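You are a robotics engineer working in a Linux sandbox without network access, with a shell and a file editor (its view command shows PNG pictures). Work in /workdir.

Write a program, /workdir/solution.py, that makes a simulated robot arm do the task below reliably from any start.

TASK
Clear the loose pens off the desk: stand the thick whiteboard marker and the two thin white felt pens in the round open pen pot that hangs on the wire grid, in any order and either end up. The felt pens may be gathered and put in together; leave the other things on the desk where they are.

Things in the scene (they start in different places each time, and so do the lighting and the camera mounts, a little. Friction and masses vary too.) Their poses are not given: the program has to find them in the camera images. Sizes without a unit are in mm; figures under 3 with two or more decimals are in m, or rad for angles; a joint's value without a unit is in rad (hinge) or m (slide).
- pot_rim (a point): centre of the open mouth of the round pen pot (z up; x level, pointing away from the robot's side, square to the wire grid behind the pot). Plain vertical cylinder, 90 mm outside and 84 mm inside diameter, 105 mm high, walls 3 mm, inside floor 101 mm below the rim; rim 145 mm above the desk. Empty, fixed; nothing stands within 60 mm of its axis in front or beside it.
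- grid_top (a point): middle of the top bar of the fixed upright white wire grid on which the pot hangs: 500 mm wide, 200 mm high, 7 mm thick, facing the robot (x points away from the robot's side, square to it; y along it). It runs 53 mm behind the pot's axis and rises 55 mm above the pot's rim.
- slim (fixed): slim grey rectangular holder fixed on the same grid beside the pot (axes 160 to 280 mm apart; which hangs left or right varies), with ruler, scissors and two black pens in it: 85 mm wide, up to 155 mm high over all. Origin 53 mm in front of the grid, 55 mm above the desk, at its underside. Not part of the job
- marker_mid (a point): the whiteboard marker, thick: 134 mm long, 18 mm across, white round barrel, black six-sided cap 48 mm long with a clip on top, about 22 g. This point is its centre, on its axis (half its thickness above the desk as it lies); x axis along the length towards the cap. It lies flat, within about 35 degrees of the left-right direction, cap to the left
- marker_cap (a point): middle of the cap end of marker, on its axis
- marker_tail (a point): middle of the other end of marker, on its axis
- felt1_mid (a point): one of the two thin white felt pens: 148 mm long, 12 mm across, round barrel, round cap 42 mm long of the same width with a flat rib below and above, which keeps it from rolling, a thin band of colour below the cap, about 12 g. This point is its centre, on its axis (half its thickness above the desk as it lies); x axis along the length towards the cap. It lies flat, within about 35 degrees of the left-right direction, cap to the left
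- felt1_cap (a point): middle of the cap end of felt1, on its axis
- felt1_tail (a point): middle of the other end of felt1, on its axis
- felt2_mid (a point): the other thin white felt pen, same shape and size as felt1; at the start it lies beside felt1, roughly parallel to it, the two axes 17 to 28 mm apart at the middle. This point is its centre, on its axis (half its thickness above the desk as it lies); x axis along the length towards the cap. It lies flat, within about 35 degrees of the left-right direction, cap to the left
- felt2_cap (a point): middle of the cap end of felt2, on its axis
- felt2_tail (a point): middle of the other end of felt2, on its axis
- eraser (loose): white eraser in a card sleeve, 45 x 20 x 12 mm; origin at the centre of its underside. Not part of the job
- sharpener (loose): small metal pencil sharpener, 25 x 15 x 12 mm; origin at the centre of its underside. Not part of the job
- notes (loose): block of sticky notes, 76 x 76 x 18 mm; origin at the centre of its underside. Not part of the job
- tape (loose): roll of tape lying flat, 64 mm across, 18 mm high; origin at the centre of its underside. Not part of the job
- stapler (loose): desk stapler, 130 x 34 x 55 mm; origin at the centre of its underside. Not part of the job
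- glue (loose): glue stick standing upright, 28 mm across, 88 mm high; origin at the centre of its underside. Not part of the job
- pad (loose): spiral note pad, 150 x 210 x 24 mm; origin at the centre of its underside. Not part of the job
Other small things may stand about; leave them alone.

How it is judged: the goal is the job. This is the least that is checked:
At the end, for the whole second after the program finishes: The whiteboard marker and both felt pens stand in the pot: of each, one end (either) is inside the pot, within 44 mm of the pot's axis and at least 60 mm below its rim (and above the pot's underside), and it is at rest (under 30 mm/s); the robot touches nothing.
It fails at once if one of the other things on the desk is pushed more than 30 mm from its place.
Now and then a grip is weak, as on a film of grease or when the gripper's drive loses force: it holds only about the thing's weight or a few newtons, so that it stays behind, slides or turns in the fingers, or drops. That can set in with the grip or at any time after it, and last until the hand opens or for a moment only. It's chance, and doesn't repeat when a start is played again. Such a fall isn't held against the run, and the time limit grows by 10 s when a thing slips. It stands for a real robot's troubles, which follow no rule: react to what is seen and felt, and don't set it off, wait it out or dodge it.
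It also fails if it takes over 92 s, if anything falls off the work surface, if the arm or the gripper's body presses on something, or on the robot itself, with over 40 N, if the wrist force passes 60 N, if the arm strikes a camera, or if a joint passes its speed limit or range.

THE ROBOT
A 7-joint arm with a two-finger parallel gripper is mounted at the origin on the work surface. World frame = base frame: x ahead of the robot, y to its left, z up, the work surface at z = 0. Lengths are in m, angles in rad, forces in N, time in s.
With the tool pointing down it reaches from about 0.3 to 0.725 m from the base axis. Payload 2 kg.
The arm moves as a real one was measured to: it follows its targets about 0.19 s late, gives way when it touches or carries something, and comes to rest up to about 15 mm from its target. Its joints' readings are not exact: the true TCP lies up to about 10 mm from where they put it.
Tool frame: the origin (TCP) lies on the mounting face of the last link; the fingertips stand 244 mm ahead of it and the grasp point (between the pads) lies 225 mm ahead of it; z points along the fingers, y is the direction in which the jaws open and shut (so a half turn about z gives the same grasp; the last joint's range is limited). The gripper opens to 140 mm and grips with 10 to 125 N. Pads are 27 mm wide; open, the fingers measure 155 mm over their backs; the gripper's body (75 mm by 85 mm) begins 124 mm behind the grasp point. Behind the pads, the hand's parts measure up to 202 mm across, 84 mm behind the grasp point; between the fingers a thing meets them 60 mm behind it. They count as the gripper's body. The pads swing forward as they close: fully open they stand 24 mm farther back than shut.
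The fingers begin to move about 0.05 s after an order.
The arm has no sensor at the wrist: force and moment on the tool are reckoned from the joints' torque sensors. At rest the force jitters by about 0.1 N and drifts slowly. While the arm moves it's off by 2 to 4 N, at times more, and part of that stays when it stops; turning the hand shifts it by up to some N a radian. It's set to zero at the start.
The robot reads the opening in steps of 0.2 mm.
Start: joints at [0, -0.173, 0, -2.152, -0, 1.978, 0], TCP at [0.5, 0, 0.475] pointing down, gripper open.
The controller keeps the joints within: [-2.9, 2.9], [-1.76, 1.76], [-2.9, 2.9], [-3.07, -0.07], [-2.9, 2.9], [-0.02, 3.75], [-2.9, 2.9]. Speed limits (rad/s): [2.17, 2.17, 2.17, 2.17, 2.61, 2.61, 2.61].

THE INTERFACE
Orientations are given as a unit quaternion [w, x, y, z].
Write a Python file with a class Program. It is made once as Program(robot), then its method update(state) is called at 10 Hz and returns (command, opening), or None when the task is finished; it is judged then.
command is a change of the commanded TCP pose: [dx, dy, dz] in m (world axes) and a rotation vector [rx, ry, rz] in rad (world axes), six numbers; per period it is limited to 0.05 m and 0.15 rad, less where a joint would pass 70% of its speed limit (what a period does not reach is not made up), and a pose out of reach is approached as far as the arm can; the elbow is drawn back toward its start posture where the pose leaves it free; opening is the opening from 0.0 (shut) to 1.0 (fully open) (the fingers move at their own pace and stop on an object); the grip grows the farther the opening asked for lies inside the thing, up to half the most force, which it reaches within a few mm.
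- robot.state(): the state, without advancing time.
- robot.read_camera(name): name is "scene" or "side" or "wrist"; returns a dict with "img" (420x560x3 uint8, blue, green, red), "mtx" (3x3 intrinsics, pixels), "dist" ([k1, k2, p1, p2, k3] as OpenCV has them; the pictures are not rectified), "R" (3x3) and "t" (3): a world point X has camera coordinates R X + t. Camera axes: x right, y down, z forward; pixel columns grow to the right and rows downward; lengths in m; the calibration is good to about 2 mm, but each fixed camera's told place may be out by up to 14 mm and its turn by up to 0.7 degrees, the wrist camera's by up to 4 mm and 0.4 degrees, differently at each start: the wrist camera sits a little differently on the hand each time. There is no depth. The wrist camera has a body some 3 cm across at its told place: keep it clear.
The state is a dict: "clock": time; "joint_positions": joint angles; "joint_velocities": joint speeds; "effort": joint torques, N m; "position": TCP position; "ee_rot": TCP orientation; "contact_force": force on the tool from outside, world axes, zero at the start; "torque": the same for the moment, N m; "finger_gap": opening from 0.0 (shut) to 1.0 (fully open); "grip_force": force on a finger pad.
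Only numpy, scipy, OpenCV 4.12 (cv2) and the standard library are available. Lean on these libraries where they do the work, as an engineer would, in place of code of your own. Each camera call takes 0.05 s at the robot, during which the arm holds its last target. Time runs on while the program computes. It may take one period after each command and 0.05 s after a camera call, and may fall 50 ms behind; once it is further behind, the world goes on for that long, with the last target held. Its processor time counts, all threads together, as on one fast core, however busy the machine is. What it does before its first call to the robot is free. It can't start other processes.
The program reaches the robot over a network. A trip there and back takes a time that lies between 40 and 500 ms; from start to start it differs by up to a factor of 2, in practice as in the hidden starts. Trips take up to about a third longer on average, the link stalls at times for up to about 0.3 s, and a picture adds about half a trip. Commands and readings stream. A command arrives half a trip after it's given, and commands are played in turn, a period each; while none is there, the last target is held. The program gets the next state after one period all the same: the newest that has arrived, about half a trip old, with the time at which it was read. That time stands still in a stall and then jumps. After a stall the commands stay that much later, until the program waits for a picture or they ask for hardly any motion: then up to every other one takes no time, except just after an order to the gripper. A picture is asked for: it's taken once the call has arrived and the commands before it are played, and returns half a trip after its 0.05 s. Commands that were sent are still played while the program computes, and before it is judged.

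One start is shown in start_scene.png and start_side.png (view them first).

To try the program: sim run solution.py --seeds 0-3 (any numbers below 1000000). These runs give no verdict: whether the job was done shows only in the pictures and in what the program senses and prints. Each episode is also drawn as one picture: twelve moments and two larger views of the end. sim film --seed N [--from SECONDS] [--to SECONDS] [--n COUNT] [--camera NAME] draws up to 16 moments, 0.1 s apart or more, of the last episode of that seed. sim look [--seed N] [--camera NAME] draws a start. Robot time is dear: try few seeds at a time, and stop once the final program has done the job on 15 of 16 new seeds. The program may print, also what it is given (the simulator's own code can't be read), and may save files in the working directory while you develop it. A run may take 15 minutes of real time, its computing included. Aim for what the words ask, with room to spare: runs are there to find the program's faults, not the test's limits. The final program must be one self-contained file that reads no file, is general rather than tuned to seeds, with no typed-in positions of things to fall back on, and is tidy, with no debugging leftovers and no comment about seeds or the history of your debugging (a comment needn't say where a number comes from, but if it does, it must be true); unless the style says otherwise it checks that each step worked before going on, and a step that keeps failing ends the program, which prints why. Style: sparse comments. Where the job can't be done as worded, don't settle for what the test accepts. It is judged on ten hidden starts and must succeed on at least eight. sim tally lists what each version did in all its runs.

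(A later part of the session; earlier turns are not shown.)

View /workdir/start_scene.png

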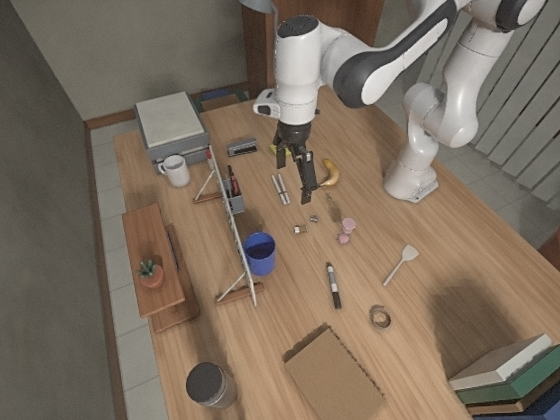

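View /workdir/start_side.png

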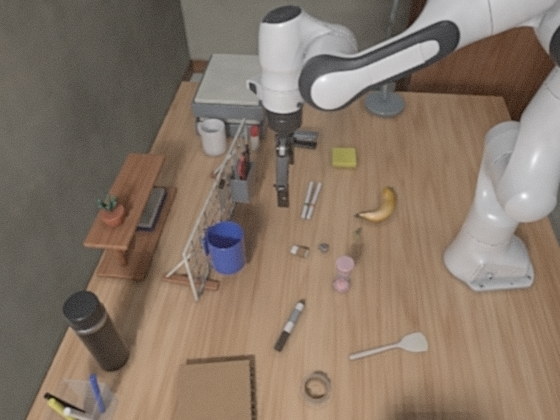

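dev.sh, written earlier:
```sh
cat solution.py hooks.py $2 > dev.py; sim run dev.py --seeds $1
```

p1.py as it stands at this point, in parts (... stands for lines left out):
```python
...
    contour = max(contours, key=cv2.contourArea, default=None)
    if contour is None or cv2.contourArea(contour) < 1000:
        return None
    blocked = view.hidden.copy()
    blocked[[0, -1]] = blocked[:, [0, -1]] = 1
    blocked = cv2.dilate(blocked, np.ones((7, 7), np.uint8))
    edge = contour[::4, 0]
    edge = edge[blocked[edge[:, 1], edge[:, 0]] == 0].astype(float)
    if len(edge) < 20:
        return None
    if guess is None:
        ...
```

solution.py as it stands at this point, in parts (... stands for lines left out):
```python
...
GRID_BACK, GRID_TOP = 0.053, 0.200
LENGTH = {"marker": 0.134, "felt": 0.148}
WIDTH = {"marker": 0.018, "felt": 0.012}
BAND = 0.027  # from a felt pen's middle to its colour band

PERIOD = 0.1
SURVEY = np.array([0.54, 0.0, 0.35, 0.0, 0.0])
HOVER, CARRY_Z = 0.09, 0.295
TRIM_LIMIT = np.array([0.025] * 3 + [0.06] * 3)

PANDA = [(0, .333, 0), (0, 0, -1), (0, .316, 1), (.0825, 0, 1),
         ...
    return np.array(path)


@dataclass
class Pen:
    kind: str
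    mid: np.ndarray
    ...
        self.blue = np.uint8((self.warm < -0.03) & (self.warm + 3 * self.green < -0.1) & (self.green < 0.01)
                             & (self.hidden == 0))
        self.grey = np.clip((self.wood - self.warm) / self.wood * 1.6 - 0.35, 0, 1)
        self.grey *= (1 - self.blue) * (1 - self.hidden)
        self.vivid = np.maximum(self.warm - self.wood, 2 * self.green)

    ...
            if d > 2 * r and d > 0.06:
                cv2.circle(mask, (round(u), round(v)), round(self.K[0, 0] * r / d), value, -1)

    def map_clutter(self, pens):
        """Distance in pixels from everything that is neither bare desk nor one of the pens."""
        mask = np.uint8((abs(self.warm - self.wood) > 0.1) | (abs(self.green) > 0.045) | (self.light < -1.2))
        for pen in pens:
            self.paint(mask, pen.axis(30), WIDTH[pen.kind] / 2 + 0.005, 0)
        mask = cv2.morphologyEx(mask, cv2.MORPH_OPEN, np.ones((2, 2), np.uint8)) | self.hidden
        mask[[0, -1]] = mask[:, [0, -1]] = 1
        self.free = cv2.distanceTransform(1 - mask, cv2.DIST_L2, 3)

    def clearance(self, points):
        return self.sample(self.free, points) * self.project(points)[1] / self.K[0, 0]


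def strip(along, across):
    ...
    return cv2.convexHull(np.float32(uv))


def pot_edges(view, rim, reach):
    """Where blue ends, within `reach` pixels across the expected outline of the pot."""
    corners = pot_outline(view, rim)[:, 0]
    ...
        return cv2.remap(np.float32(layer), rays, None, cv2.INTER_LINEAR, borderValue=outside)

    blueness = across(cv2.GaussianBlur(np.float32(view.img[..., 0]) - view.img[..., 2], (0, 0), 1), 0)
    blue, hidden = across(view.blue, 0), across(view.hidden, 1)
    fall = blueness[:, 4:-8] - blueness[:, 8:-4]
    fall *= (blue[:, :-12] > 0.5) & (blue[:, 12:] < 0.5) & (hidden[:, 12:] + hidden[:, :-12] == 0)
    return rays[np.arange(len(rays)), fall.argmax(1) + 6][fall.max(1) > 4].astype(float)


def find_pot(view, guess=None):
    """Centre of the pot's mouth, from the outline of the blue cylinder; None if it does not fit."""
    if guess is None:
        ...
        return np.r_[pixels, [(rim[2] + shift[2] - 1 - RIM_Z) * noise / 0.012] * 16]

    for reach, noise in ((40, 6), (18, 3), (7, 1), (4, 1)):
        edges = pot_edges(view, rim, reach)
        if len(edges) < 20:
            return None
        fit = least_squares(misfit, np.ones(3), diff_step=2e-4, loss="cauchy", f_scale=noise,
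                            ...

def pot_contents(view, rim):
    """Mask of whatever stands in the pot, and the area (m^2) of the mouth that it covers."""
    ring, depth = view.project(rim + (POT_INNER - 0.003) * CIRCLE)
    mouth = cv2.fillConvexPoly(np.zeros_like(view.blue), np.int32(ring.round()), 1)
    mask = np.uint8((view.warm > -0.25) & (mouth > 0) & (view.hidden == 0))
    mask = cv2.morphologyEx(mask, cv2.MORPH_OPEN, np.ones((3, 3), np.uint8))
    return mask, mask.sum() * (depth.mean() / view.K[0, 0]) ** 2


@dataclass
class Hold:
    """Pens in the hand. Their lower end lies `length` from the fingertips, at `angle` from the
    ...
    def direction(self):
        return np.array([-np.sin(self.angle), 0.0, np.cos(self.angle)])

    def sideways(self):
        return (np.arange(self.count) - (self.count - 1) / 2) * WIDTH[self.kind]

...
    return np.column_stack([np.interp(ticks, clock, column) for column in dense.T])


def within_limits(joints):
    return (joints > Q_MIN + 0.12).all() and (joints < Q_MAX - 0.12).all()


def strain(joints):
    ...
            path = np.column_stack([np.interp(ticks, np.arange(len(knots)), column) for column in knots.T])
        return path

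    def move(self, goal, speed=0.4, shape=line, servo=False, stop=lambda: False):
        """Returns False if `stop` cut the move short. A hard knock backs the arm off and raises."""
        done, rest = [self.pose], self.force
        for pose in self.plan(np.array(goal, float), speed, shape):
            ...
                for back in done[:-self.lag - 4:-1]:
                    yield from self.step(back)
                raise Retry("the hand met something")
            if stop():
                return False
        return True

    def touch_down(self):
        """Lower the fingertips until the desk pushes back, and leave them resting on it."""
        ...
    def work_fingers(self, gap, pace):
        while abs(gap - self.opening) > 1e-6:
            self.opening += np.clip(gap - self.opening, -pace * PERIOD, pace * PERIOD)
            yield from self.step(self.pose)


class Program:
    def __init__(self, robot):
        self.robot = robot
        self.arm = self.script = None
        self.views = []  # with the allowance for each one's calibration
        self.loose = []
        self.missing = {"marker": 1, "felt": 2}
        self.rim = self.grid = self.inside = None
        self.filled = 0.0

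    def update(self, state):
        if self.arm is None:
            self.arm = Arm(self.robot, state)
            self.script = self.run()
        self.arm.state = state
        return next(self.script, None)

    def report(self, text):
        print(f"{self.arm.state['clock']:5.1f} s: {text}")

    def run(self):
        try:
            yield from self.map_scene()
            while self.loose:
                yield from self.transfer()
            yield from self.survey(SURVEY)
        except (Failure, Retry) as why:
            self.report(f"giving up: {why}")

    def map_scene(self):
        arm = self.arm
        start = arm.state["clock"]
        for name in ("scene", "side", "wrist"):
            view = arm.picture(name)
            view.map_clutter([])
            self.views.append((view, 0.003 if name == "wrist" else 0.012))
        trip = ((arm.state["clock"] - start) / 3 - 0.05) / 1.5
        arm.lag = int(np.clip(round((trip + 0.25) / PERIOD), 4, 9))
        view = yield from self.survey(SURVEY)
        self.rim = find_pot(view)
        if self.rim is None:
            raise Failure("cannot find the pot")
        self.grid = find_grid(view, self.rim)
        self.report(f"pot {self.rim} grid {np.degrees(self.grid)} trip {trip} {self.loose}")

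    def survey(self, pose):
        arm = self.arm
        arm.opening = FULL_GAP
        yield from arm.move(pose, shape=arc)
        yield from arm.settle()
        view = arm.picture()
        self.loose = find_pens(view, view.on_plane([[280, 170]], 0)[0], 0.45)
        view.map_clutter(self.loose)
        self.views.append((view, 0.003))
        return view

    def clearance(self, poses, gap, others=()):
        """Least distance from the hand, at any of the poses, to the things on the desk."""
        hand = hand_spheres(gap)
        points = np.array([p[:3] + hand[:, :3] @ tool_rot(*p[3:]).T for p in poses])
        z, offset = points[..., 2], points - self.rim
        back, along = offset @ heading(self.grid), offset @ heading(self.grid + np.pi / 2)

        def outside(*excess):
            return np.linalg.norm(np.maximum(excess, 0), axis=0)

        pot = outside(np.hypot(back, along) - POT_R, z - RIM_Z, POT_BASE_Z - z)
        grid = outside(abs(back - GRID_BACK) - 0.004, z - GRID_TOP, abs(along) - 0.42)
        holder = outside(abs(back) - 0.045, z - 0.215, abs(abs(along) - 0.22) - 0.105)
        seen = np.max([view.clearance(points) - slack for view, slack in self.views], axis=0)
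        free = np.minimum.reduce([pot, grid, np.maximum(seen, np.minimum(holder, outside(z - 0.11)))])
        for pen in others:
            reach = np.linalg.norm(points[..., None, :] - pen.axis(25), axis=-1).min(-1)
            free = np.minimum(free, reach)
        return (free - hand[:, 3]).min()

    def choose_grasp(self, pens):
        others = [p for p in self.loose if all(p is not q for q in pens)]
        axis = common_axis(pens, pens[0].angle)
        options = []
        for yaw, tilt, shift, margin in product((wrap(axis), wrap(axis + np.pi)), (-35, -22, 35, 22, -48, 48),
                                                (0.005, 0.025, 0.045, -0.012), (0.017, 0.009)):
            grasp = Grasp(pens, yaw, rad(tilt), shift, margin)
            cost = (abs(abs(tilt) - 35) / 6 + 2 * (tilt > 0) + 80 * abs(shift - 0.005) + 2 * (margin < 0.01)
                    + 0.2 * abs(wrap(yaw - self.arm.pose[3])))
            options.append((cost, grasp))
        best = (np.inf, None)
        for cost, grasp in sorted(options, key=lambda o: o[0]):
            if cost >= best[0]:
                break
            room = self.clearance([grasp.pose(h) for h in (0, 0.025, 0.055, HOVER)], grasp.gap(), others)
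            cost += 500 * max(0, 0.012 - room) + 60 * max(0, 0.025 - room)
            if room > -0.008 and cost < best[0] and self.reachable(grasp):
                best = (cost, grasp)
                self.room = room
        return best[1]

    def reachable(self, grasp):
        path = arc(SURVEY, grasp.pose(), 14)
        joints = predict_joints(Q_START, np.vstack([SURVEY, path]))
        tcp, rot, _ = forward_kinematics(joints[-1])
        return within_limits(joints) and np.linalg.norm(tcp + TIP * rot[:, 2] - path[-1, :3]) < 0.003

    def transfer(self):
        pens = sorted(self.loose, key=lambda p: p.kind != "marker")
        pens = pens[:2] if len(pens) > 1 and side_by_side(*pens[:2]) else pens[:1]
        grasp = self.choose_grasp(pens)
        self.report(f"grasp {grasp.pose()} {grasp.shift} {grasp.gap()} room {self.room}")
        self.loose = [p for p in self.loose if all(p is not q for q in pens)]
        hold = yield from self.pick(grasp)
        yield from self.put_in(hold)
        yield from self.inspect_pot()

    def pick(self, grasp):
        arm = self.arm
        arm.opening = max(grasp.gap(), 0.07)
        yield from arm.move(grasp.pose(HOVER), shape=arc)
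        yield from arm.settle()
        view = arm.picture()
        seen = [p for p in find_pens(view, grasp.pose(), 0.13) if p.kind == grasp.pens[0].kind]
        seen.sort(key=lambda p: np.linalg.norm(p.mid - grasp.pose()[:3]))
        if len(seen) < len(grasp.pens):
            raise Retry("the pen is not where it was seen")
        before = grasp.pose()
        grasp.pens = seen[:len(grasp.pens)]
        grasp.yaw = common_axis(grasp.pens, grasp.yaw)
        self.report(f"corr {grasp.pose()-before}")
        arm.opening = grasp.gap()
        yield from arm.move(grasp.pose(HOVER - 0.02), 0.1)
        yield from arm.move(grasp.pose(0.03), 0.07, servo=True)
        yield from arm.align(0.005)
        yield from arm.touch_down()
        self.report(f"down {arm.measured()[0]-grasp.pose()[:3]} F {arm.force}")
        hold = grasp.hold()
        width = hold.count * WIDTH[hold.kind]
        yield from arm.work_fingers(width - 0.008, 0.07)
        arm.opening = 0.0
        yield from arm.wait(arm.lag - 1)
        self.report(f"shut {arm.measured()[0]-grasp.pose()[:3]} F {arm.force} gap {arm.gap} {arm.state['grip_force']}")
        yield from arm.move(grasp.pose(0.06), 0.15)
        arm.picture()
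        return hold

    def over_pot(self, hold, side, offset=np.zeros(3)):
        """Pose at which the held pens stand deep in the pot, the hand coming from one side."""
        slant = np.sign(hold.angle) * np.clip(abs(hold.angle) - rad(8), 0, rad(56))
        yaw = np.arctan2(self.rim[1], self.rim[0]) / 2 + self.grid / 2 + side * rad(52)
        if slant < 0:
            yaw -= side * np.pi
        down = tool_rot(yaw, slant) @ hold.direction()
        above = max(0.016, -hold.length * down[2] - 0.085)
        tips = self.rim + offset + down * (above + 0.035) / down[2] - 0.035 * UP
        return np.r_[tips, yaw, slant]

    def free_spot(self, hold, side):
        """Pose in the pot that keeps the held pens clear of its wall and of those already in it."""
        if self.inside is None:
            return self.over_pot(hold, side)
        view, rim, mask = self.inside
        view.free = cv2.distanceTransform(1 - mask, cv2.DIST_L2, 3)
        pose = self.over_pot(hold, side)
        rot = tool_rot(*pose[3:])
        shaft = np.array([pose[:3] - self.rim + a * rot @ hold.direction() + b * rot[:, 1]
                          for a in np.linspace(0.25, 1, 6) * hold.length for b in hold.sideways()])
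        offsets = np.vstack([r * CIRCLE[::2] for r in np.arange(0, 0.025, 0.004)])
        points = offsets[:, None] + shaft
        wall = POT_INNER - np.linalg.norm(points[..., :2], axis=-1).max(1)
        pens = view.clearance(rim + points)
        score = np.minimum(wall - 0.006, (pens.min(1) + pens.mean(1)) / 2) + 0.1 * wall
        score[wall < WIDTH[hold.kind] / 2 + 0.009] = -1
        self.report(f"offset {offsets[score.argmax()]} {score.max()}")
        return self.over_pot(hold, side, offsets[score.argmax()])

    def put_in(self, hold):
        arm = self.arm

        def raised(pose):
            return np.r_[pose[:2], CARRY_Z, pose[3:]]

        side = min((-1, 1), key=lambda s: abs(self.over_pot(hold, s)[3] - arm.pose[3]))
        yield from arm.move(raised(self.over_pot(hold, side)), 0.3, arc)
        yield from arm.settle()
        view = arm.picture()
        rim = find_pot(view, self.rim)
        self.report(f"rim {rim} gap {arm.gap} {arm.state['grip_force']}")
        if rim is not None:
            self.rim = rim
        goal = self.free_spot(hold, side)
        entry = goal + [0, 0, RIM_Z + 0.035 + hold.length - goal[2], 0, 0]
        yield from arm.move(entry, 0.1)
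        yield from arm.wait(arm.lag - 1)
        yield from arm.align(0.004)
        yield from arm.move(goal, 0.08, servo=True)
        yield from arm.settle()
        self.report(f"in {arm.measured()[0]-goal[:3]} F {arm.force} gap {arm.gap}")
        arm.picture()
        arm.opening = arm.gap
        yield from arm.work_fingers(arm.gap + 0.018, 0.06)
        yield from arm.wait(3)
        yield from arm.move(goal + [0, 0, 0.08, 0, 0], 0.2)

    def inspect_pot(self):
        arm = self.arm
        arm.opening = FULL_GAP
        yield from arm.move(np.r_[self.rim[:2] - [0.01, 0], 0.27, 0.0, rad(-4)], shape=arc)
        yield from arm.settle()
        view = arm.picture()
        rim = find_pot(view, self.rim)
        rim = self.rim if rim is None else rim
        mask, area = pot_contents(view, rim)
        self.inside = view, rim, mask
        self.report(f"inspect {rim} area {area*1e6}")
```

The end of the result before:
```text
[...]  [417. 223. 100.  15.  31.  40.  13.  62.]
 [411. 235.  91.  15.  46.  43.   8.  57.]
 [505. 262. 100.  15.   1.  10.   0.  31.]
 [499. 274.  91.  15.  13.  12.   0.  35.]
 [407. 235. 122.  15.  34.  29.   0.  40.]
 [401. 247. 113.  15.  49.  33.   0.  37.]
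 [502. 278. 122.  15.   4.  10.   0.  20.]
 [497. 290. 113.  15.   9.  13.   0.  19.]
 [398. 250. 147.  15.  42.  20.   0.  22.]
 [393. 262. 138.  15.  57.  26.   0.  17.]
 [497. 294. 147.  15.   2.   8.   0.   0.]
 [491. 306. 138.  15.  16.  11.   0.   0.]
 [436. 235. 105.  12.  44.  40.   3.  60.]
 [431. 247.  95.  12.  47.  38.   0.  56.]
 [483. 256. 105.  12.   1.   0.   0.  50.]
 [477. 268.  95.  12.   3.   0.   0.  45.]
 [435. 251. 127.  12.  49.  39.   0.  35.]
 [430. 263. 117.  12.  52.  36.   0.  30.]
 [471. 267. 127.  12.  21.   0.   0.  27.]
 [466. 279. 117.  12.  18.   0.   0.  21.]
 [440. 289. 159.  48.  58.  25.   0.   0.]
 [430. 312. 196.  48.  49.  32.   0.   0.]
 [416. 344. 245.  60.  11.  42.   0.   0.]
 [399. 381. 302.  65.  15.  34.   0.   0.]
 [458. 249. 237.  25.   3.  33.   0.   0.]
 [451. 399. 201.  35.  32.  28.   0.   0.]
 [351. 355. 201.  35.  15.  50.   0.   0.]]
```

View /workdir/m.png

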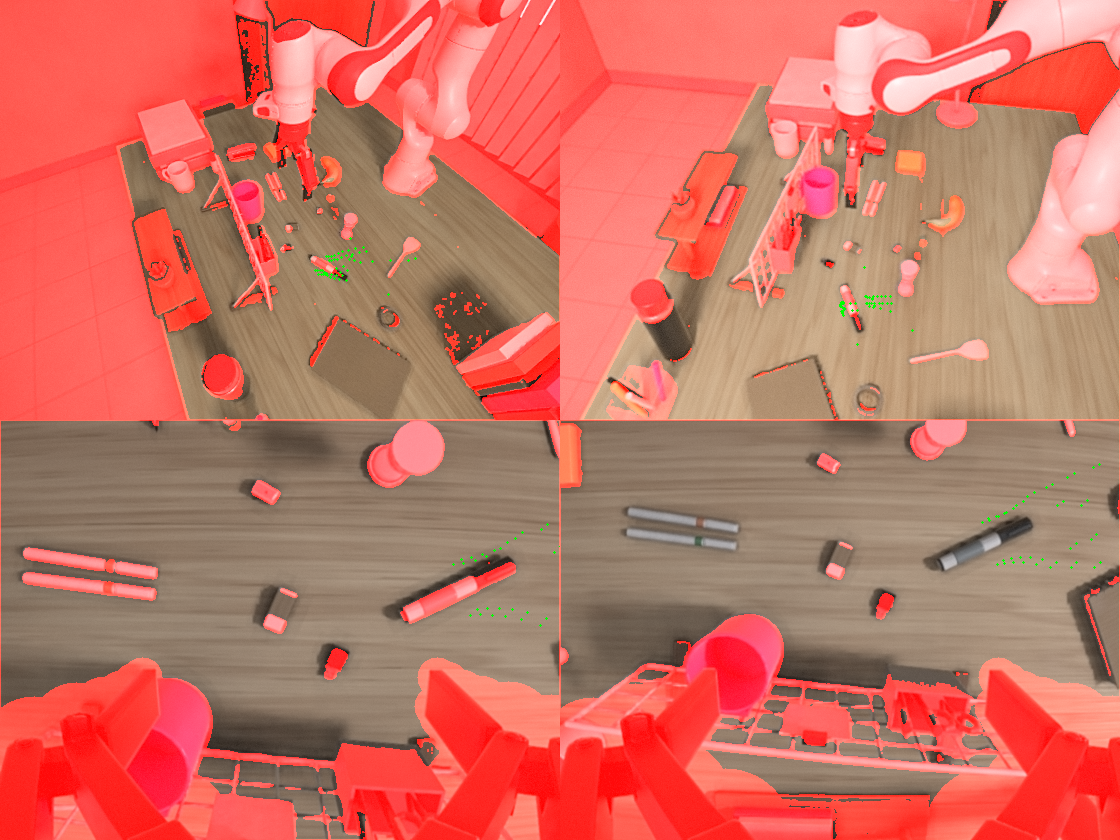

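```bash
cd /workdir; python3 - <<'E'
s=open('solution.py').read()
s=s.replace("self.grey *= (1 - self.blue) * (1 - self.hidden)","self.grey *= (self.warm > -0.2) & (self.hidden == 0)")
s=s.replace('''    def map_clutter(self, pens):
        """Distance in pixels from everything that is neither bare desk nor one of the pens."""
        mask = np.uint8((abs(self.warm - self.wood) > 0.1) | (abs(self.green) > 0.045) | (self.light < -1.2))
        for pen in pens:
            self.paint(mask, pen.axis(30), WIDTH[pen.kind] / 2 + 0.005, 0)
        mask = cv2.morphologyEx(mask, cv2.MORPH_OPEN, np.ones((2, 2), np.uint8)) | self.hidden
        mask[[0, -1]] = mask[:, [0, -1]] = 1
        self.free = cv2.distanceTransform(1 - mask, cv2.DIST_L2, 3)

    def clearance(self, points):
        return self.sample(self.free, points) * self.project(points)[1] / self.K[0, 0]
''','''    def clutter(self, pens, slack):
        """Mask of all that is neither bare desk nor one of the pens."""
        mask = np.uint8((abs(self.warm - self.wood) > 0.1) | (abs(self.green) > 0.045) | (self.light < -1.2))
        for pen in pens:
            self.paint(mask, pen.axis(30), WIDTH[pen.kind] / 2 + 0.003 + slack, 0)
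        mask = cv2.morphologyEx(mask, cv2.MORPH_OPEN, np.ones((2, 2), np.uint8)) | self.hidden
        mask[[0, -1]] = mask[:, [0, -1]] = 1
        return mask


class Silhouette:
    """A lower bound, from one view, on how far points are from the things in a mask."""

    def __init__(self, view, mask, slack=0.0):
        self.view, self.slack = view, slack
        self.pixels = cv2.distanceTransform(1 - mask, cv2.DIST_L2, 3)

    def clearance(self, points):
        scale = self.view.project(points)[1] / self.view.K[0, 0]
        return self.view.sample(self.pixels, points) * scale - self.slack
''')
s=s.replace("def pot_edges(view, rim, reach):","def pot_edges(view, rim, reach, blocked):")
s=s.replace("across(view.hidden, 1)","across(blocked, 1)")
s=s.replace("def find_pot(view, guess=None):","def find_pot(view, guess=None, grid=0.0):")
s=s.replace("        edges = pot_edges(view, rim, reach)\n","""        blocked = view.hidden.copy()
        if noise == 1:  # the bracket behind the pot is blue too
            bracket = strip([-0.018, 0, 0.018], np.linspace(-0.06, -0.01, 6)) @ [heading(grid + np.pi / 2), UP]
            view.paint(blocked, rim + 0.048 * heading(grid) + bracket, 0.006, 1)
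        edges = pot_edges(view, rim, reach, blocked)
""")
s=s.replace("(view.warm > -0.25)","(view.warm + 3 * view.green > -0.6)").replace("POT_INNER - 0.003) * CIRCLE","POT_INNER - 0.004) * CIRCLE")
s=s.replace("""HOVER, CARRY_Z = 0.09, 0.295
""","""SEARCH = np.array([[0.50, 0.0, 0.27, 0.0, 0.45], [0.48, 0.25, 0.33, 0.4, 0.0],
                   [0.38, 0.0, 0.33, 0.0, -0.1], [0.48, -0.25, 0.33, -0.4, 0.0]])
HOVER, CARRY_Z = 0.085, 0.285
PEN_AREA = 120e-6  # least that one more pen covers of the pot's mouth
MAX_SETBACKS = 6
""")
s=s.replace('BAND = 0.027','COUNT = {"marker": 1, "felt": 2}\nBAND = 0.027')
s=s.replace('''    def sideways(self):''','''    def count_at(self, gap):
        """How many of the pens this opening can hold; a firm grip reads up to 5 mm less than their width."""
        return sum(gap > n * WIDTH[self.kind] - 0.008 for n in range(1, self.count + 1))

    def sideways(self):''')
s=s.replace('''    def move(self, goal, speed=0.4, shape=line, servo=False, stop=lambda: False):
        """Returns False if `stop` cut the move short. A hard knock backs the arm off and raises."""''','''    def move(self, goal, speed=0.4, shape=line, servo=False, each=lambda: None):
        """Calls `each` every period. A hard knock backs the arm off and ends the attempt."""''')
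s=s.replace('''            if stop():
                return False
        return True
''','''            each()

    def open_when_clear(self):
        if self.pose[2] > GRID_TOP + 0.05:
            self.opening = FULL_GAP
''')
s=s[:s.index('class Program:')]+'''class Program:
    def __init__(self, robot):
        self.robot = robot
        self.arm = self.script = None
        self.rim = self.grid = None
        self.clutter = []
        self.loose = []
        self.potted = dict.fromkeys(COUNT, 0)
        self.contents, self.covered = None, 0.0
        self.hold = None

    def update(self, state):
        if self.arm is None:
            self.arm = Arm(self.robot, state)
            self.script = self.run()
        self.arm.state = state
        return next(self.script, None)

    def report(self, text):
        print(f"{self.arm.state['clock']:5.1f} s: {text}")

    def run(self):
        setbacks, task = 0, self.map_scene
        try:
            while task:
                try:
                    yield from task()
                    if task == self.search and not self.loose:
                        break
                    task = self.transfer if self.loose else self.search
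                except Retry as why:
                    self.report(why)
                    setbacks += 1
                    if setbacks > MAX_SETBACKS or self.rim is None:
                        raise Failure(f"{why} ({setbacks} setbacks in all)")
                    task = self.search
            self.report("all pens are in the pot")
        except Failure as why:
            self.report(f"giving up: {why}")

    # Looking

    def map_scene(self):
        arm = self.arm
        start = arm.state["clock"]
        views = [arm.picture(name) for name in ("scene", "side", "wrist")]
        trip = ((arm.state["clock"] - start) / 3 - 0.05) / 1.5
        arm.lag = int(np.clip(round((trip + 0.25) / PERIOD), 4, 9))
        view = yield from self.look_from(SURVEY)
        self.clutter += [Silhouette(v, v.clutter(self.loose, slack), slack)
                         for v, slack in zip(views, (0.01, 0.01, 0.003))]
        rim = find_pot(view)
        if rim is None:
            view = yield from self.look_from(SEARCH[0])
            rim = find_pot(view)
        if rim is None:
            raise Failure("cannot find the pot")
        self.rim, self.grid = rim, find_grid(view, rim)
        self.report(f"DBG pot {self.rim} grid {np.degrees(self.grid):.1f} trip {trip:.2f} {[(p.kind, p.mid[:2], round(float(p.score),2)) for p in self.loose]}")

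    def look_from(self, pose):
        """Take a picture with the hand open and note the pens and the clutter in it."""
        arm = self.arm
        yield from arm.move(pose, shape=arc, each=arm.open_when_clear)
        yield from arm.settle()
        view = arm.picture()
        pens = find_pens(view, view.on_plane([[280, 170]], 0)[0], 0.45)
        self.clutter.append(Silhouette(view, view.clutter(pens, 0.003), 0.003))
        known = list(self.loose)
        for pen in pens:
            twins = [p for p in known if p.kind == pen.kind and np.linalg.norm(p.mid - pen.mid) < 0.03]
            if twins:
                known.remove(min(twins, key=lambda p: np.linalg.norm(p.mid - pen.mid)))
            elif sum(p.kind == pen.kind for p in self.loose) < COUNT[pen.kind]:
                self.loose.append(pen)
        return view

    def look_in_pot(self):
        """Returns how much more of the pot's mouth is covered than at the last look."""
        view = yield from self.look_from(np.r_[self.rim[:2] - [0.015, 0], 0.275, 0.0, rad(-4)])
        rim = find_pot(view, self.rim, self.grid)
        rim = self.rim if rim is None else rim
        mask, area = pot_contents(view, rim)
        gain, self.covered = area - self.covered, area
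        self.contents = (Silhouette(view, mask), rim) if area > PEN_AREA else None
        self.report(f"DBG inspect {rim} area {area*1e6:.0f}")
        return gain

    def lost(self):
        """Kinds of the pens that are neither on the desk nor known to be in the pot."""
        lost = []
        for kind, total in COUNT.items():
            rest = total - sum(p.kind == kind for p in self.loose)
            self.potted[kind] = min(self.potted[kind], rest)
            lost += [kind] * (rest - self.potted[kind])
        return lost

    def search(self):
        """Account for every pen afresh."""
        if self.hold:
            yield from self.put_back()
        self.loose = []
        yield from self.look_from(SURVEY)
        if not self.lost():
            return
        gain = yield from self.look_in_pot()
        for pose in SEARCH:
            if len(self.lost()) <= (gain > PEN_AREA):
                break
            yield from self.look_from(pose)
        lost = self.lost()
        if lost and gain > PEN_AREA * len(lost):
            self.report(f"the pot has filled, so taking the {' and '.join(lost)} to be in it")
            for kind in lost:
                self.potted[kind] += 1
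        elif lost and not self.loose:
            raise Failure(f"cannot find the {' and '.join(lost)}")

    # Picking up

    def room(self, poses, gap, others=()):
        """Least distance from the hand to what is fixed, and to what lies loose."""
        hand = hand_spheres(gap)
        points = np.array([p[:3] + hand[:, :3] @ tool_rot(*p[3:]).T for p in poses])
        z, offset = points[..., 2], points - self.rim
        back, along = offset @ heading(self.grid), offset @ heading(self.grid + np.pi / 2)

        def outside(*excess):
            return np.linalg.norm(np.maximum(excess, 0), axis=0)

        pot = outside(np.hypot(back, along) - POT_R, z - RIM_Z, POT_BASE_Z - z)
        grid = outside(abs(back - GRID_BACK) - 0.004, z - GRID_TOP, abs(along) - 0.42)
        holder = outside(abs(back - 0.017) - 0.036, abs(z - 0.135) - 0.08, abs(abs(along) - 0.22) - 0.105)
        loose = np.max([s.clearance(points) for s in self.clutter] + [z - CLUTTER_TOP], axis=0)
        for pen in others:
            loose = np.minimum(loose, np.linalg.norm(points[..., None, :] - pen.axis(25), axis=-1).min(-1))
        return (np.minimum.reduce([pot, grid, holder]) - hand[:, 3]).min(), (loose - hand[:, 3]).min()

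    def choose_grasp(self, pens):
        others = [p for p in self.loose if p not in pens]
        axis = common_axis(pens, pens[0].angle)
        options = []
        for yaw, tilt, shift, margin in product((wrap(axis), wrap(axis + np.pi)), (-35, -24, -48, 35, 24, 48),
                                                (0.005, 0.025, 0.05, -0.015), (0.016, 0.008)):
            cost = (abs(abs(tilt) - 35) / 6 + 4 * (tilt > 0) + 80 * abs(shift - 0.005) + 2 * (margin < 0.01)
                    + 0.4 * abs(yaw))
            options.append((cost, Grasp(pens, yaw, rad(tilt), shift, margin)))
        lowest, best = np.inf, None
        for cost, grasp in sorted(options, key=lambda o: o[0]):
            if cost >= lowest:
                break
            poses = [grasp.pose(h) for h in (0, 0.025, 0.055, HOVER, 0.13)]
            fixed, loose = self.room(poses, grasp.gap(), others)
            cost += 500 * max(0, 0.012 - fixed) + 80 * max(0, 0.025 - fixed) + 400 * max(0, 0.004 - loose)
            if fixed > -0.004 and cost < lowest and reachable(grasp.pose()):
                lowest, best = cost, grasp
                self.dbg = (fixed, loose, cost)
        return best

    def transfer(self):
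        groups = [[p] for p in sorted(self.loose, key=lambda p: p.kind != "marker")]
        felts = [p for p in self.loose if p.kind == "felt"]
        if len(felts) == 2 and side_by_side(*felts):
            groups.insert(len(groups) - 2, felts)
        grasp = next(filter(None, map(self.choose_grasp, groups)), None)
        if grasp is None:
            raise Failure(f"no room for the hand at the {groups[0][0].kind}")
        self.report(f"DBG grasp {len(grasp.pens)} {grasp.pose()} {grasp.shift} {grasp.gap():.3f} room {np.array(self.dbg)}")
        self.loose = [p for p in self.loose if p not in grasp.pens]
        yield from self.pick(grasp)
        hold = yield from self.put_in()
        if (yield from self.look_in_pot()) < PEN_AREA:
            raise Retry(f"the {hold.kind} is not to be seen in the pot")
        self.potted[hold.kind] += hold.count
        self.report(f"{hold.count} {hold.kind} put in")

    def pick(self, grasp):
        arm = self.arm
        kind = grasp.pens[0].kind
        arm.opening = max(grasp.gap(), 0.055)
        yield from arm.move(grasp.pose(HOVER), shape=arc)
        yield from arm.settle()
        aim = np.mean([p.mid for p in grasp.pens], axis=0)
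        seen = [p for p in find_pens(arm.picture(), aim, 0.14)
                if p.kind == kind and np.linalg.norm(p.mid - aim) < 0.045
                and abs(common_axis([p], grasp.yaw) - grasp.yaw) < rad(25)]
        if len(seen) < len(grasp.pens):
            raise Retry(f"the {kind} is not where it was seen")
        before = grasp.pose()
        grasp.pens = sorted(seen, key=lambda p: np.linalg.norm(p.mid - aim))[:len(grasp.pens)]
        grasp.yaw = common_axis(grasp.pens, grasp.yaw)
        corr = grasp.pose()-before
        arm.opening = grasp.gap()
        yield from arm.move(grasp.pose(HOVER - 0.025), 0.12)
        yield from arm.move(grasp.pose(0.02), 0.07, servo=True)
        yield from arm.touch_down()
        self.report(f"DBG corr {corr} down {arm.measured()[0]-grasp.pose()[:3]} F {arm.force}")
        hold = grasp.hold()
        width = hold.count * WIDTH[kind]
        yield from arm.work_fingers(width - 0.008, 0.07)
        arm.opening = 0.0
        yield from arm.wait(arm.lag - 1)
        self.report(f"DBG shut gap {arm.gap:.4f} {arm.state['grip_force']:.1f}")
        if not hold.count_at(arm.gap) or arm.gap > width + 0.004:
            closed = arm.gap
            yield from arm.let_go()
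            raise Retry(f"the fingers stopped at {1000 * closed:.0f} mm on the {kind}")
        self.hold, self.home = hold, grasp.pose()

    def check_grip(self):
        hold = self.hold
        count = hold.count_at(self.arm.gap)
        if count == 0:
            self.hold = None
            raise Retry(f"the {hold.kind} slipped out")
        if count < hold.count:
            self.report("one of the two felt pens slipped out")
            hold.count = count

    def put_back(self):
        """Let the held pens down where they were picked up."""
        arm, self.hold = self.arm, None
        yield from arm.move(np.r_[arm.pose[:2], CARRY_Z, arm.pose[3:]], 0.2)
        yield from arm.move(self.home + [0, 0, 0.04, 0, 0], 0.3, arc)
        yield from arm.settle()
        yield from arm.let_go()

    # Putting in

    def in_pot(self, side, offset=np.zeros(3)):
        """Pose at which the held pens stand deep in the pot, the hand coming from one side."""
        hold = self.hold
        slant = np.sign(hold.angle) * np.clip(abs(hold.angle) - rad(8), 0, rad(56))
        yaw = (np.arctan2(self.rim[1], self.rim[0]) + self.grid) / 2 + side * rad(52)
        if self.flipped:
            yaw -= side * np.pi
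        down = tool_rot(yaw, slant) @ hold.direction()
        above = max(0.016, -hold.length * down[2] - 0.085)
        tips = self.rim + offset + down * (above + 0.035) / down[2] - 0.035 * UP
        return np.r_[tips, yaw, slant]

    def free_spot(self, side):
        """Pose in the pot that keeps the held pens clear of its wall and of those already in it."""
        pose = self.in_pot(side)
        if self.contents is None:
            return pose
        (contents, rim), hold, rot = self.contents, self.hold, tool_rot(*pose[3:])
        shaft = np.array([pose[:3] - self.rim + a * rot @ hold.direction() + b * rot[:, 1]
                          for a in np.linspace(0.25, 1, 6) * hold.length for b in hold.sideways()])
        offsets = np.vstack([r * CIRCLE[::2] for r in np.arange(0, 0.025, 0.004)])
        points = offsets[:, None] + shaft
        wall = POT_INNER - np.linalg.norm(points[..., :2], axis=-1).max(1)
        pens = contents.clearance(rim + points)
        score = np.minimum(wall - 0.006, (pens.min(1) + pens.mean(1)) / 2) + 0.1 * wall
        score[wall < WIDTH[hold.kind] / 2 + 0.011] = -1
        self.report(f"DBG offset {offsets[score.argmax()]} {score.max():.4f}")
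        return self.in_pot(side, offsets[score.argmax()])

    def put_in(self):
        arm, hold = self.arm, self.hold

        def at_height(pose, z):
            return np.r_[pose[:2], z, pose[3:]]

        self.flipped = hold.angle < 0
        side = min((-1, 1), key=lambda s: abs(self.in_pot(s)[3] - arm.pose[3]))
        entry = RIM_Z + 0.035 + hold.length
        yield from arm.move(at_height(self.in_pot(side), max(CARRY_Z, entry)), 0.35, arc, each=self.check_grip)
        yield from arm.move(at_height(self.in_pot(side), entry), 0.15, each=self.check_grip)
        yield from arm.settle()
        view = arm.picture()
        rim = find_pot(view, self.rim, self.grid)
        self.report(f"DBG rim {rim} gap {arm.gap:.4f} {arm.state['grip_force']:.1f}")
        if rim is not None:
            self.rim = rim
        goal = self.free_spot(side)
        yield from arm.move(at_height(goal, entry), 0.1, each=self.check_grip)
        yield from arm.wait(arm.lag - 1, servo=True)
        yield from arm.align(0.004)
        yield from arm.move(goal, 0.08, servo=True, each=self.check_grip)
        yield from arm.settle()
        self.report(f"DBG in {arm.measured()[0]-goal[:3]} F {arm.force} gap {arm.gap:.4f}")
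        self.check_grip()
        self.hold = None
        yield from arm.let_go()
        yield from arm.move(at_height(goal, goal[2] + 0.05), 0.15)
        return hold
'''
s=s.replace("@dataclass\nclass Pen:","@dataclass(eq=False)\nclass Pen:")
s=s.replace("HOVER, CARRY_Z = 0.085, 0.285","HOVER, CARRY_Z, CLUTTER_TOP = 0.085, 0.285, 0.11")
s=s.replace('''def within_limits(joints):
    return (joints > Q_MIN + 0.12).all() and (joints < Q_MAX - 0.12).all()
''','''def reachable(pose):
    joints = predict_joints(Q_START, np.vstack([SURVEY, arc(SURVEY, pose, 16)]))
    tcp, rot, _ = forward_kinematics(joints[-1])
    return ((joints > Q_MIN + 0.12).all() and (joints < Q_MAX - 0.12).all()
            and np.linalg.norm(tcp + TIP * rot[:, 2] - pose[:3]) < 0.003)
''')
s=s.replace('''            yield from self.step(self.pose)

''','''            yield from self.step(self.pose)

    def let_go(self):
        self.opening = self.gap
        yield from self.work_fingers(self.gap + 0.02, 0.07)
        yield from self.wait(3)

''')
open('solution.py','w').write(s)
E
sh dev.sh 3-8
```

```text
seed 3: stopped at 102.01 s: out of time (102.01 s, 1.62 s of it while the program computed)
  peaks (forces smoothed over 0.04 s; joint_speed as a share of its limit): {'wrist_N': 28.82, 'joint_speed': 0.63}
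  printed:
      2.1 s: DBG pot [ 0.621  -0.1804  0.1472] grid 1.5 trip 0.08 [('marker', array([ 0.4754, -0.1959]), 0.76), ('felt', array([0.4794, 0.2171]), 0.89), ('felt', array([0.4665, 0.2378]), 0.82)]
      2.1 s: DBG grasp 1 [ 0.4741 -0.2008  0.0077 -1.8321 -0.6109] 0.005 0.050 room [0.0702 0.0013 1.8183]
      9.0 s: DBG corr [-0.0052  0.0095  0.      0.0117  0.    ] down [-0.0016 -0.      0.0002] F [-3.0674 -2.2421  7.3305]
      9.9 s: DBG shut gap 0.0134 63.5
     14.2 s: DBG rim [ 0.634  -0.1783  0.1417] gap 0.0134 61.1
     17.8 s: DBG in [-0.0012 -0.0002  0.0052] F [ 1.0468 -1.0619 -0.6891] gap 0.0132
     22.8 s: DBG inspect [ 0.6176 -0.1741  0.1511] area 520
     22.8 s: 1 marker put in
     22.8 s: DBG grasp 1 [ 0.5072 -0.4528  0.0077 -0.3801  0.6109] 0.005 0.050 room [ 0.0957 -0.014  11.3609]
     26.7 s: the marker is not where it was seen
     30.5 s: DBG grasp 2 [ 0.4744  0.2315  0.0077  1.1848 -0.6109] 0.005 0.064 room [0.1097 0.0177 0.4739]
     36.9 s: DBG corr [-0.0029  0.0055  0.      0.0113  0.    ] down [0.0002 0.0004 0.0023] F [-2.8833  0.9921  7.2998]
     37.9 s: DBG shut gap 0.0188 61.9
     38.7 s: the felt slipped out
     42.0 s: DBG grasp 1 [ 0.4842  0.2159  0.0077  0.8421 -0.6109] 0.005 0.044 room [0.0536 0.0013 1.4223]
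     47.0 s: DBG corr [-0.0049  0.0047  0.      0.0101  0.    ] down [0.0001 0.0006 0.0037] F [-0.2106 -0.3222  3.5023]
     47.9 s: DBG shut gap 0.0068 61.9
     52.5 s: DBG rim [ 0.616  -0.1626  0.1413] gap 0.0068 61.1
     52.5 s: DBG offset [-0.008   0.0139  0.    ] 0.0204
     55.8 s: the hand met something
     64.2 s: DBG grasp 1 [ 0.4831  0.2199  0.0077  0.7906 -0.6109] 0.005 0.044 room [0.0317 0.0013 1.4017]
     69.7 s: DBG corr [-0.005   0.0048  0.      0.0148  0.    ] down [-0.0008  0.0004  0.0036] F [-0.9111  0.3736  3.7972]
     70.6 s: DBG shut gap 0.0068 62.4
     75.5 s: DBG rim [ 0.6156 -0.1657  0.1438] gap 0.0068 61.1
     75.5 s: DBG offset [-0.008   0.0139  0.    ] 0.0204
     79.1 s: DBG in [0.0012 0.0002 0.0059] F [-3.1517 -1.5821 -0.3471] gap 0.0068
     83.7 s: DBG inspect [ 0.6177 -0.1746  0.1519] area 1256
     83.7 s: 1 felt put in
     83.7 s: DBG grasp 1 [ 0.3368  0.2794  0.0077 -1.9213 -0.6109] 0.005 0.044 room [ 0.2159 -0.0092  6.0487]
     89.8 s: DBG corr [-0.0094  0.0085  0.      0.0179  0.    ] down [0.0022 0.0012 0.0019] F [-9.5768 -9.3743 19.0321]
     90.7 s: DBG shut gap 0.0068 62.6
    data/run_179921835016.pkl
     95.9 s: DBG rim [ 0.6352 -0.1796  0.1415] gap 0.0068 61.1
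     95.9 s: DBG offset [-0.0208 -0.012   0.    ] 0.0090
     98.5 s: DBG in [-0.0003 -0.0004 -0.0004] F [ 0.3464 -1.8957 -0.3255] gap 0.0068
seed 4: ran (61.0 s, 1.64 s of it while the program computed)
  peaks (forces smoothed over 0.04 s; joint_speed as a share of its limit): {'wrist_N': 17.14, 'joint_speed': 0.6}
  printed:
      2.2 s: DBG pot [ 0.6432 -0.1112  0.1473] grid -6.0 trip 0.10 [('felt', array([ 0.4872, -0.2454]), 0.88), ('marker', array([0.487 , 0.2422]), 0.74), ('felt', array([ 0.4623, -0.2363]), 0.79)]
      2.2 s: DBG grasp 1 [ 0.4849  0.2468  0.0077  1.9985 -0.6109] 0.005 0.050 room [0.1463 0.0343 0.7994]
      9.1 s: DBG corr [0.0007 0.005  0.     0.0281 0.    ] down [-0.0008  0.0001  0.0043] F [4.7758 1.2628 8.7397]
     10.0 s: DBG shut gap 0.0134 62.2
     14.6 s: DBG rim [ 0.6396 -0.0989  0.1424] gap 0.0134 61.2
     18.1 s: DBG in [-0.0014  0.0006  0.0038] F [ 4.2586 -0.0805 -2.1923] gap 0.0134
     22.3 s: DBG inspect [ 0.639  -0.1081  0.1475] area 704
     22.3 s: 1 marker put in
     22.3 s: DBG grasp 2 [ 0.474  -0.2359  0.0077  1.7208 -0.6109] 0.005 0.067 room [0.0706 0.0304 0.6883]
     28.3 s: DBG corr [0.0036 0.0054 0.     0.0172 0.    ] down [ 0.0041 -0.0008  0.0018] F [-0.208   4.6508 11.6424]
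     29.4 s: DBG shut gap 0.0188 62.2
     30.1 s: the felt slipped out
     33.5 s: DBG grasp 2 [ 0.4715 -0.2319  0.0077  1.2888 -0.6109] 0.005 0.064 room [0.0289 0.0263 0.5155]
     39.6 s: DBG corr [0.0021 0.0041 0.     0.0136 0.    ] down [ 0.0008 -0.0003  0.0023] F [ 2.0113  4.2669 10.7445]
     40.6 s: DBG shut gap 0.0191 62.1
     41.0 s: one of the two felt pens slipped out
     44.9 s: DBG rim [ 0.6382 -0.101   0.1442] gap 0.0082 65.2
     44.9 s: DBG offset [ 0.0052 -0.0193  0.    ] 0.0158
     48.0 s: DBG in [-0.0008  0.0005  0.0049] F [ 3.4528  0.0135 -2.8503] gap 0.0082
     52.7 s: DBG inspect [ 0.639  -0.1081  0.1481] area 2017
     52.7 s: 1 felt put in
     56.7 s: DBG inspect [ 0.6392 -0.1082  0.1472] area 1954
     59.2 s: giving up: no room for the hand at the felt
    data/run_179921832567.pkl
seed 5: ran (61.98 s, 1.12 s of it while the program computed)
  peaks (forces smoothed over 0.04 s; joint_speed as a share of its limit): {'wrist_N': 13.56, 'joint_speed': 0.61}
  printed:
      2.1 s: DBG pot [0.6532 0.1328 0.1483] grid -3.7 trip 0.10 [('felt', array([0.4943, 0.2341]), 0.94), ('marker', array([ 0.4643, -0.1937]), 0.78), ('felt', array([0.4697, 0.2261]), 0.87)]
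      2.1 s: DBG grasp 1 [ 0.465  -0.1887  0.0077  1.42   -0.6109] 0.005 0.050 room [0.0406 0.0069 0.568 ]
      7.9 s: DBG corr [0.004  0.0011 0.     0.0648 0.    ] down [-0.0015  0.0005  0.0035] F [-5.7045  1.1088  7.5415]
      8.8 s: DBG shut gap 0.0134 62.6
     12.2 s: DBG rim [0.6504 0.1459 0.1412] gap 0.0134 61.4
     15.0 s: DBG in [-0.0016 -0.0002  0.0017] F [-4.0992 -5.2728 -0.58  ] gap 0.0134
     19.7 s: DBG inspect [0.6496 0.1376 0.1485] area 162
     19.7 s: 1 marker put in
     19.7 s: DBG grasp 2 [ 0.4822  0.2251  0.0077 -1.5322 -0.6109] 0.005 0.069 room [0.0433 0.0254 0.6129]
     25.3 s: DBG corr [-0.004   0.0075  0.      0.0113  0.    ] down [-0.0002 -0.     -0.0008] F [-0.1505 -9.3693  8.4624]
     26.4 s: DBG shut gap 0.0188 61.7
     27.0 s: the felt slipped out
     30.2 s: DBG grasp 2 [ 0.4902  0.2259  0.0077 -1.5298 -0.6109] 0.005 0.063 room [0.0349 0.0203 0.6119]
     36.0 s: DBG corr [-0.0039  0.0081  0.      0.013   0.    ] down [-0.      0.0005 -0.0001] F [-2.7493 -8.0829 10.4844]
     37.0 s: DBG shut gap 0.0186 61.0
     37.9 s: the felt slipped out
     40.5 s: DBG grasp 1 [ 0.4947  0.2345  0.0077  1.7556 -0.6109] 0.005 0.044 room [0.0956 0.0312 0.7022]
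     47.1 s: DBG corr [-0.0001  0.0035  0.      0.0042  0.    ] down [0.0001 0.0006 0.0046] F [-3.1473 -1.0156  8.6009]
     48.0 s: DBG shut gap 0.0068 61.9
     52.2 s: DBG rim None gap 0.0059 64.3
     52.2 s: DBG offset [-0.0104 -0.006   0.    ] 0.0213
     55.4 s: DBG in [-0.0022 -0.0009  0.0036] F [-2.8818 -4.7287 -2.4802] gap 0.0059
     60.3 s: DBG inspect [0.6497 0.1377 0.1481] area 633
     60.3 s: 1 felt put in
     60.3 s: giving up: no room for the hand at the felt
    data/run_179921833000.pkl
seed 6: ran (80.88 s, 1.48 s of it while the program computed)
  peaks (forces smoothed over 0.04 s; joint_speed as a share of its limit): {'wrist_N': 25.61, 'joint_speed': 0.61}
  printed:
      2.2 s: DBG pot [0.6449 0.0937 0.1471] grid -2.2 trip 0.07 [('felt', array([ 0.4554, -0.178 ]), 0.91), ('marker', array([0.4984, 0.2277]), 0.8), ('felt', array([ 0.4373, -0.191 ]), 0.8)]
      2.2 s: DBG grasp 1 [ 0.496   0.2232  0.0077 -2.0561 -0.6109] 0.005 0.050 room [0.0827 0.0167 0.8224]
      8.2 s: DBG corr [-0.0081  0.0053  0.      0.0661  0.    ] down [0.0032 0.0004 0.0023] F [-4.6434 -8.0822  7.3548]
      9.1 s: DBG shut gap 0.0134 62.5
     13.2 s: DBG rim [0.6444 0.1029 0.1548] gap 0.0134 61.0
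     16.3 s: DBG in [ 0.0005 -0.0002  0.0036] F [ 1.4899 -3.4472  2.3376] gap 0.0134
     20.8 s: DBG inspect [0.641  0.0956 0.1516] area 566
     20.8 s: 1 marker put in
     20.8 s: DBG grasp 2 [ 0.4458 -0.1795  0.0077  1.6743 -0.6109] 0.005 0.063 room [0.1096 0.0109 0.6697]
     26.6 s: DBG corr [0.0021 0.0052 0.     0.0233 0.    ] down [0.0023 0.0004 0.002 ] F [-10.992    0.7697   8.4797]
     27.6 s: DBG shut gap 0.0188 62.3
     30.8 s: DBG rim [0.6344 0.1017 0.1468] gap 0.0188 61.2
     30.8 s: DBG offset [-0.01   -0.0173  0.    ] 0.0102
     34.1 s: the hand met something
     41.8 s: DBG grasp 2 [ 0.4486 -0.1755  0.0077  1.6928 -0.6109] 0.005 0.084 room [0.0884 0.0077 0.6771]
     47.9 s: DBG corr [0.0018 0.0053 0.     0.0172 0.    ] down [ 0.0016 -0.0022 -0.0006] F [-8.9356 -3.8109  6.0683]
     49.4 s: DBG shut gap 0.0188 61.4
     50.1 s: one of the two felt pens slipped out
     52.9 s: DBG rim [0.6347 0.1011 0.1476] gap 0.0066 65.7
     52.9 s: DBG offset [-0.0208  0.012   0.    ] 0.0117
     55.7 s: DBG in [-0.0024  0.001   0.004 ] F [-3.8599 -0.1646  2.1927] gap 0.0066
     60.5 s: DBG inspect [0.6421 0.0957 0.1498] area 1385
     60.5 s: 1 felt put in
     60.5 s: DBG grasp 1 [ 0.4525 -0.1751  0.0077  1.9682 -0.6109] 0.005 0.044 room [0.118  0.0114 0.7873]
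     66.5 s: DBG corr [0.0048 0.005  0.     0.0321 0.    ] down [0.0035 0.0002 0.0034] F [-13.5227  -0.9632  10.4774]
     67.4 s: DBG shut gap 0.0068 62.0
     71.5 s: DBG rim [0.6346 0.101  0.1477] gap 0.0068 61.1
     71.5 s: DBG offset [ 0.0173 -0.01    0.    ] 0.0139
     74.7 s: DBG in [-0.0001  0.      0.0048] F [-4.0513  0.5142  2.7784] gap 0.0068
     79.1 s: DBG inspect [0.6418 0.0956 0.1504] area 1815
     79.1 s: 1 felt put in
     79.1 s: giving up: no room for the hand at the marker
    data/run_179921833875.pkl
seed 7: ran (44.89 s, 0.73 s of it while the program computed)
  peaks (forces smoothed over 0.04 s; joint_speed as a share of its limit): {'wrist_N': 10.82, 'joint_speed': 0.58}
  printed:
      2.4 s: DBG pot [ 0.6355 -0.0715  0.1486] grid -3.7 trip 0.11 [('felt', array([ 0.4829, -0.2016]), 0.9), ('marker', array([0.4732, 0.1942]), 0.8), ('felt', array([ 0.4578, -0.2063]), 0.83)]
      2.4 s: DBG grasp 1 [ 0.4709  0.1986  0.0077  2.0378 -0.6109] 0.005 0.050 room [0.1309 0.0168 0.8151]
      9.3 s: DBG corr [-0.0022  0.0076  0.      0.0277  0.    ] down [0.0003 0.0004 0.0037] F [-8.0751  0.9935  6.9712]
     10.2 s: DBG shut gap 0.0136 62.1
     14.9 s: DBG rim [ 0.6273 -0.063   0.1479] gap 0.0136 60.9
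     18.3 s: DBG in [-0.002   0.0003  0.0046] F [-3.7551 -0.1589  0.8639] gap 0.0136
     22.6 s: DBG inspect [ 0.6323 -0.0688  0.1506] area 498
     22.6 s: 1 marker put in
     22.6 s: DBG grasp 2 [ 0.4718 -0.1991  0.0077  1.2927 -0.6109] 0.005 0.067 room [0.0246 0.0201 0.546 ]
     28.0 s: DBG corr [0.0018 0.0069 0.     0.011  0.    ] down [0.0006 0.     0.0022] F [-4.115   1.7866  5.8931]
     29.1 s: DBG shut gap 0.0191 61.4
     33.1 s: DBG rim [ 0.6272 -0.0636  0.1482] gap 0.0188 61.0
     33.1 s: DBG offset [-0.008  -0.0139  0.    ] 0.0164
     36.5 s: DBG in [-0.0023  0.0001  0.0055] F [-3.8308 -0.4055  2.2082] gap 0.0188
     41.4 s: DBG inspect [ 0.6323 -0.0688  0.1507] area 1719
     41.4 s: 2 felt put in
     43.4 s: all pens are in the pot
    data/run_179921838086.pkl
seed 8: ran (54.03 s, 0.97 s of it while the program computed)
  peaks (forces smoothed over 0.04 s; joint_speed as a share of its limit): {'wrist_N': 22.72, 'joint_speed': 0.6}
  printed:
      2.2 s: DBG pot [0.6252 0.1496 0.1469] grid 3.7 trip 0.09 [('marker', array([0.4625, 0.2272]), 0.77), ('felt', array([ 0.4726, -0.2018]), 0.85), ('felt', array([ 0.456 , -0.2191]), 0.74)]
      2.2 s: DBG grasp 1 [ 0.4614  0.2223  0.0077 -1.803  -0.6109] 0.005 0.050 room [0.0701 0.0124 0.7212]
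      8.6 s: DBG corr [-0.0085  0.0032  0.     -0.0448  0.    ] down [0.004  0.0013 0.0016] F [-9.0171  0.9115 16.572 ]
      9.5 s: DBG shut gap 0.0136 63.7
     13.8 s: DBG rim [0.6266 0.1593 0.1535] gap 0.0134 60.9
     16.8 s: DBG in [-0.     -0.0006  0.0042] F [-2.5806  5.3976 -3.1971] gap 0.0134
     21.2 s: DBG inspect [0.6226 0.1521 0.1502] area 567
     21.2 s: 1 marker put in
     21.2 s: DBG grasp 2 [ 0.463  -0.2056  0.0077  1.8388 -0.6109] 0.005 0.065 room [0.1123 0.0197 0.7355]
     27.6 s: DBG corr [0.0041 0.0082 0.     0.0169 0.    ] down [ 0.0041 -0.0002  0.002 ] F [4.649  7.7544 8.2215]
     28.6 s: DBG shut gap 0.0188 61.9
     29.3 s: the felt slipped out
     32.7 s: DBG grasp 2 [ 0.4757 -0.2033  0.0077  1.8058 -0.6109] 0.005 0.067 room [0.0965 0.0241 0.7223]
     39.0 s: DBG corr [0.0045 0.0057 0.     0.0162 0.    ] down [ 0.0029 -0.0026  0.0015] F [ 1.0472  7.8401 12.6786]
     40.2 s: DBG shut gap 0.0188 61.8
     40.9 s: one of the two felt pens slipped out
     43.6 s: DBG rim [0.618  0.1622 0.1447] gap 0.0045 59.8
     43.6 s: DBG offset [-0.0208  0.012   0.    ] 0.0124
     46.7 s: DBG in [-0.0022 -0.0014  0.0034] F [ 6.3998  1.8308 -1.6435] gap 0.0045
     52.3 s: DBG inspect [0.6229 0.1519 0.1501] area 1408
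     52.3 s: 1 felt put in
     52.3 s: giving up: no room for the hand at the marker
    data/run_179921838112.pkl
seed 3 drawn, picture: /workdir/pics/film_10_3.png
seed 4 drawn, picture: /workdir/pics/film_10_4.png
seed 5 drawn, picture: /workdir/pics/film_10_5.png
seed 6 drawn, picture: /workdir/pics/film_10_6.png
seed 7 drawn, picture: /workdir/pics/film_10_7.png
seed 8 drawn, picture: /workdir/pics/film_10_8.png
6 run
```

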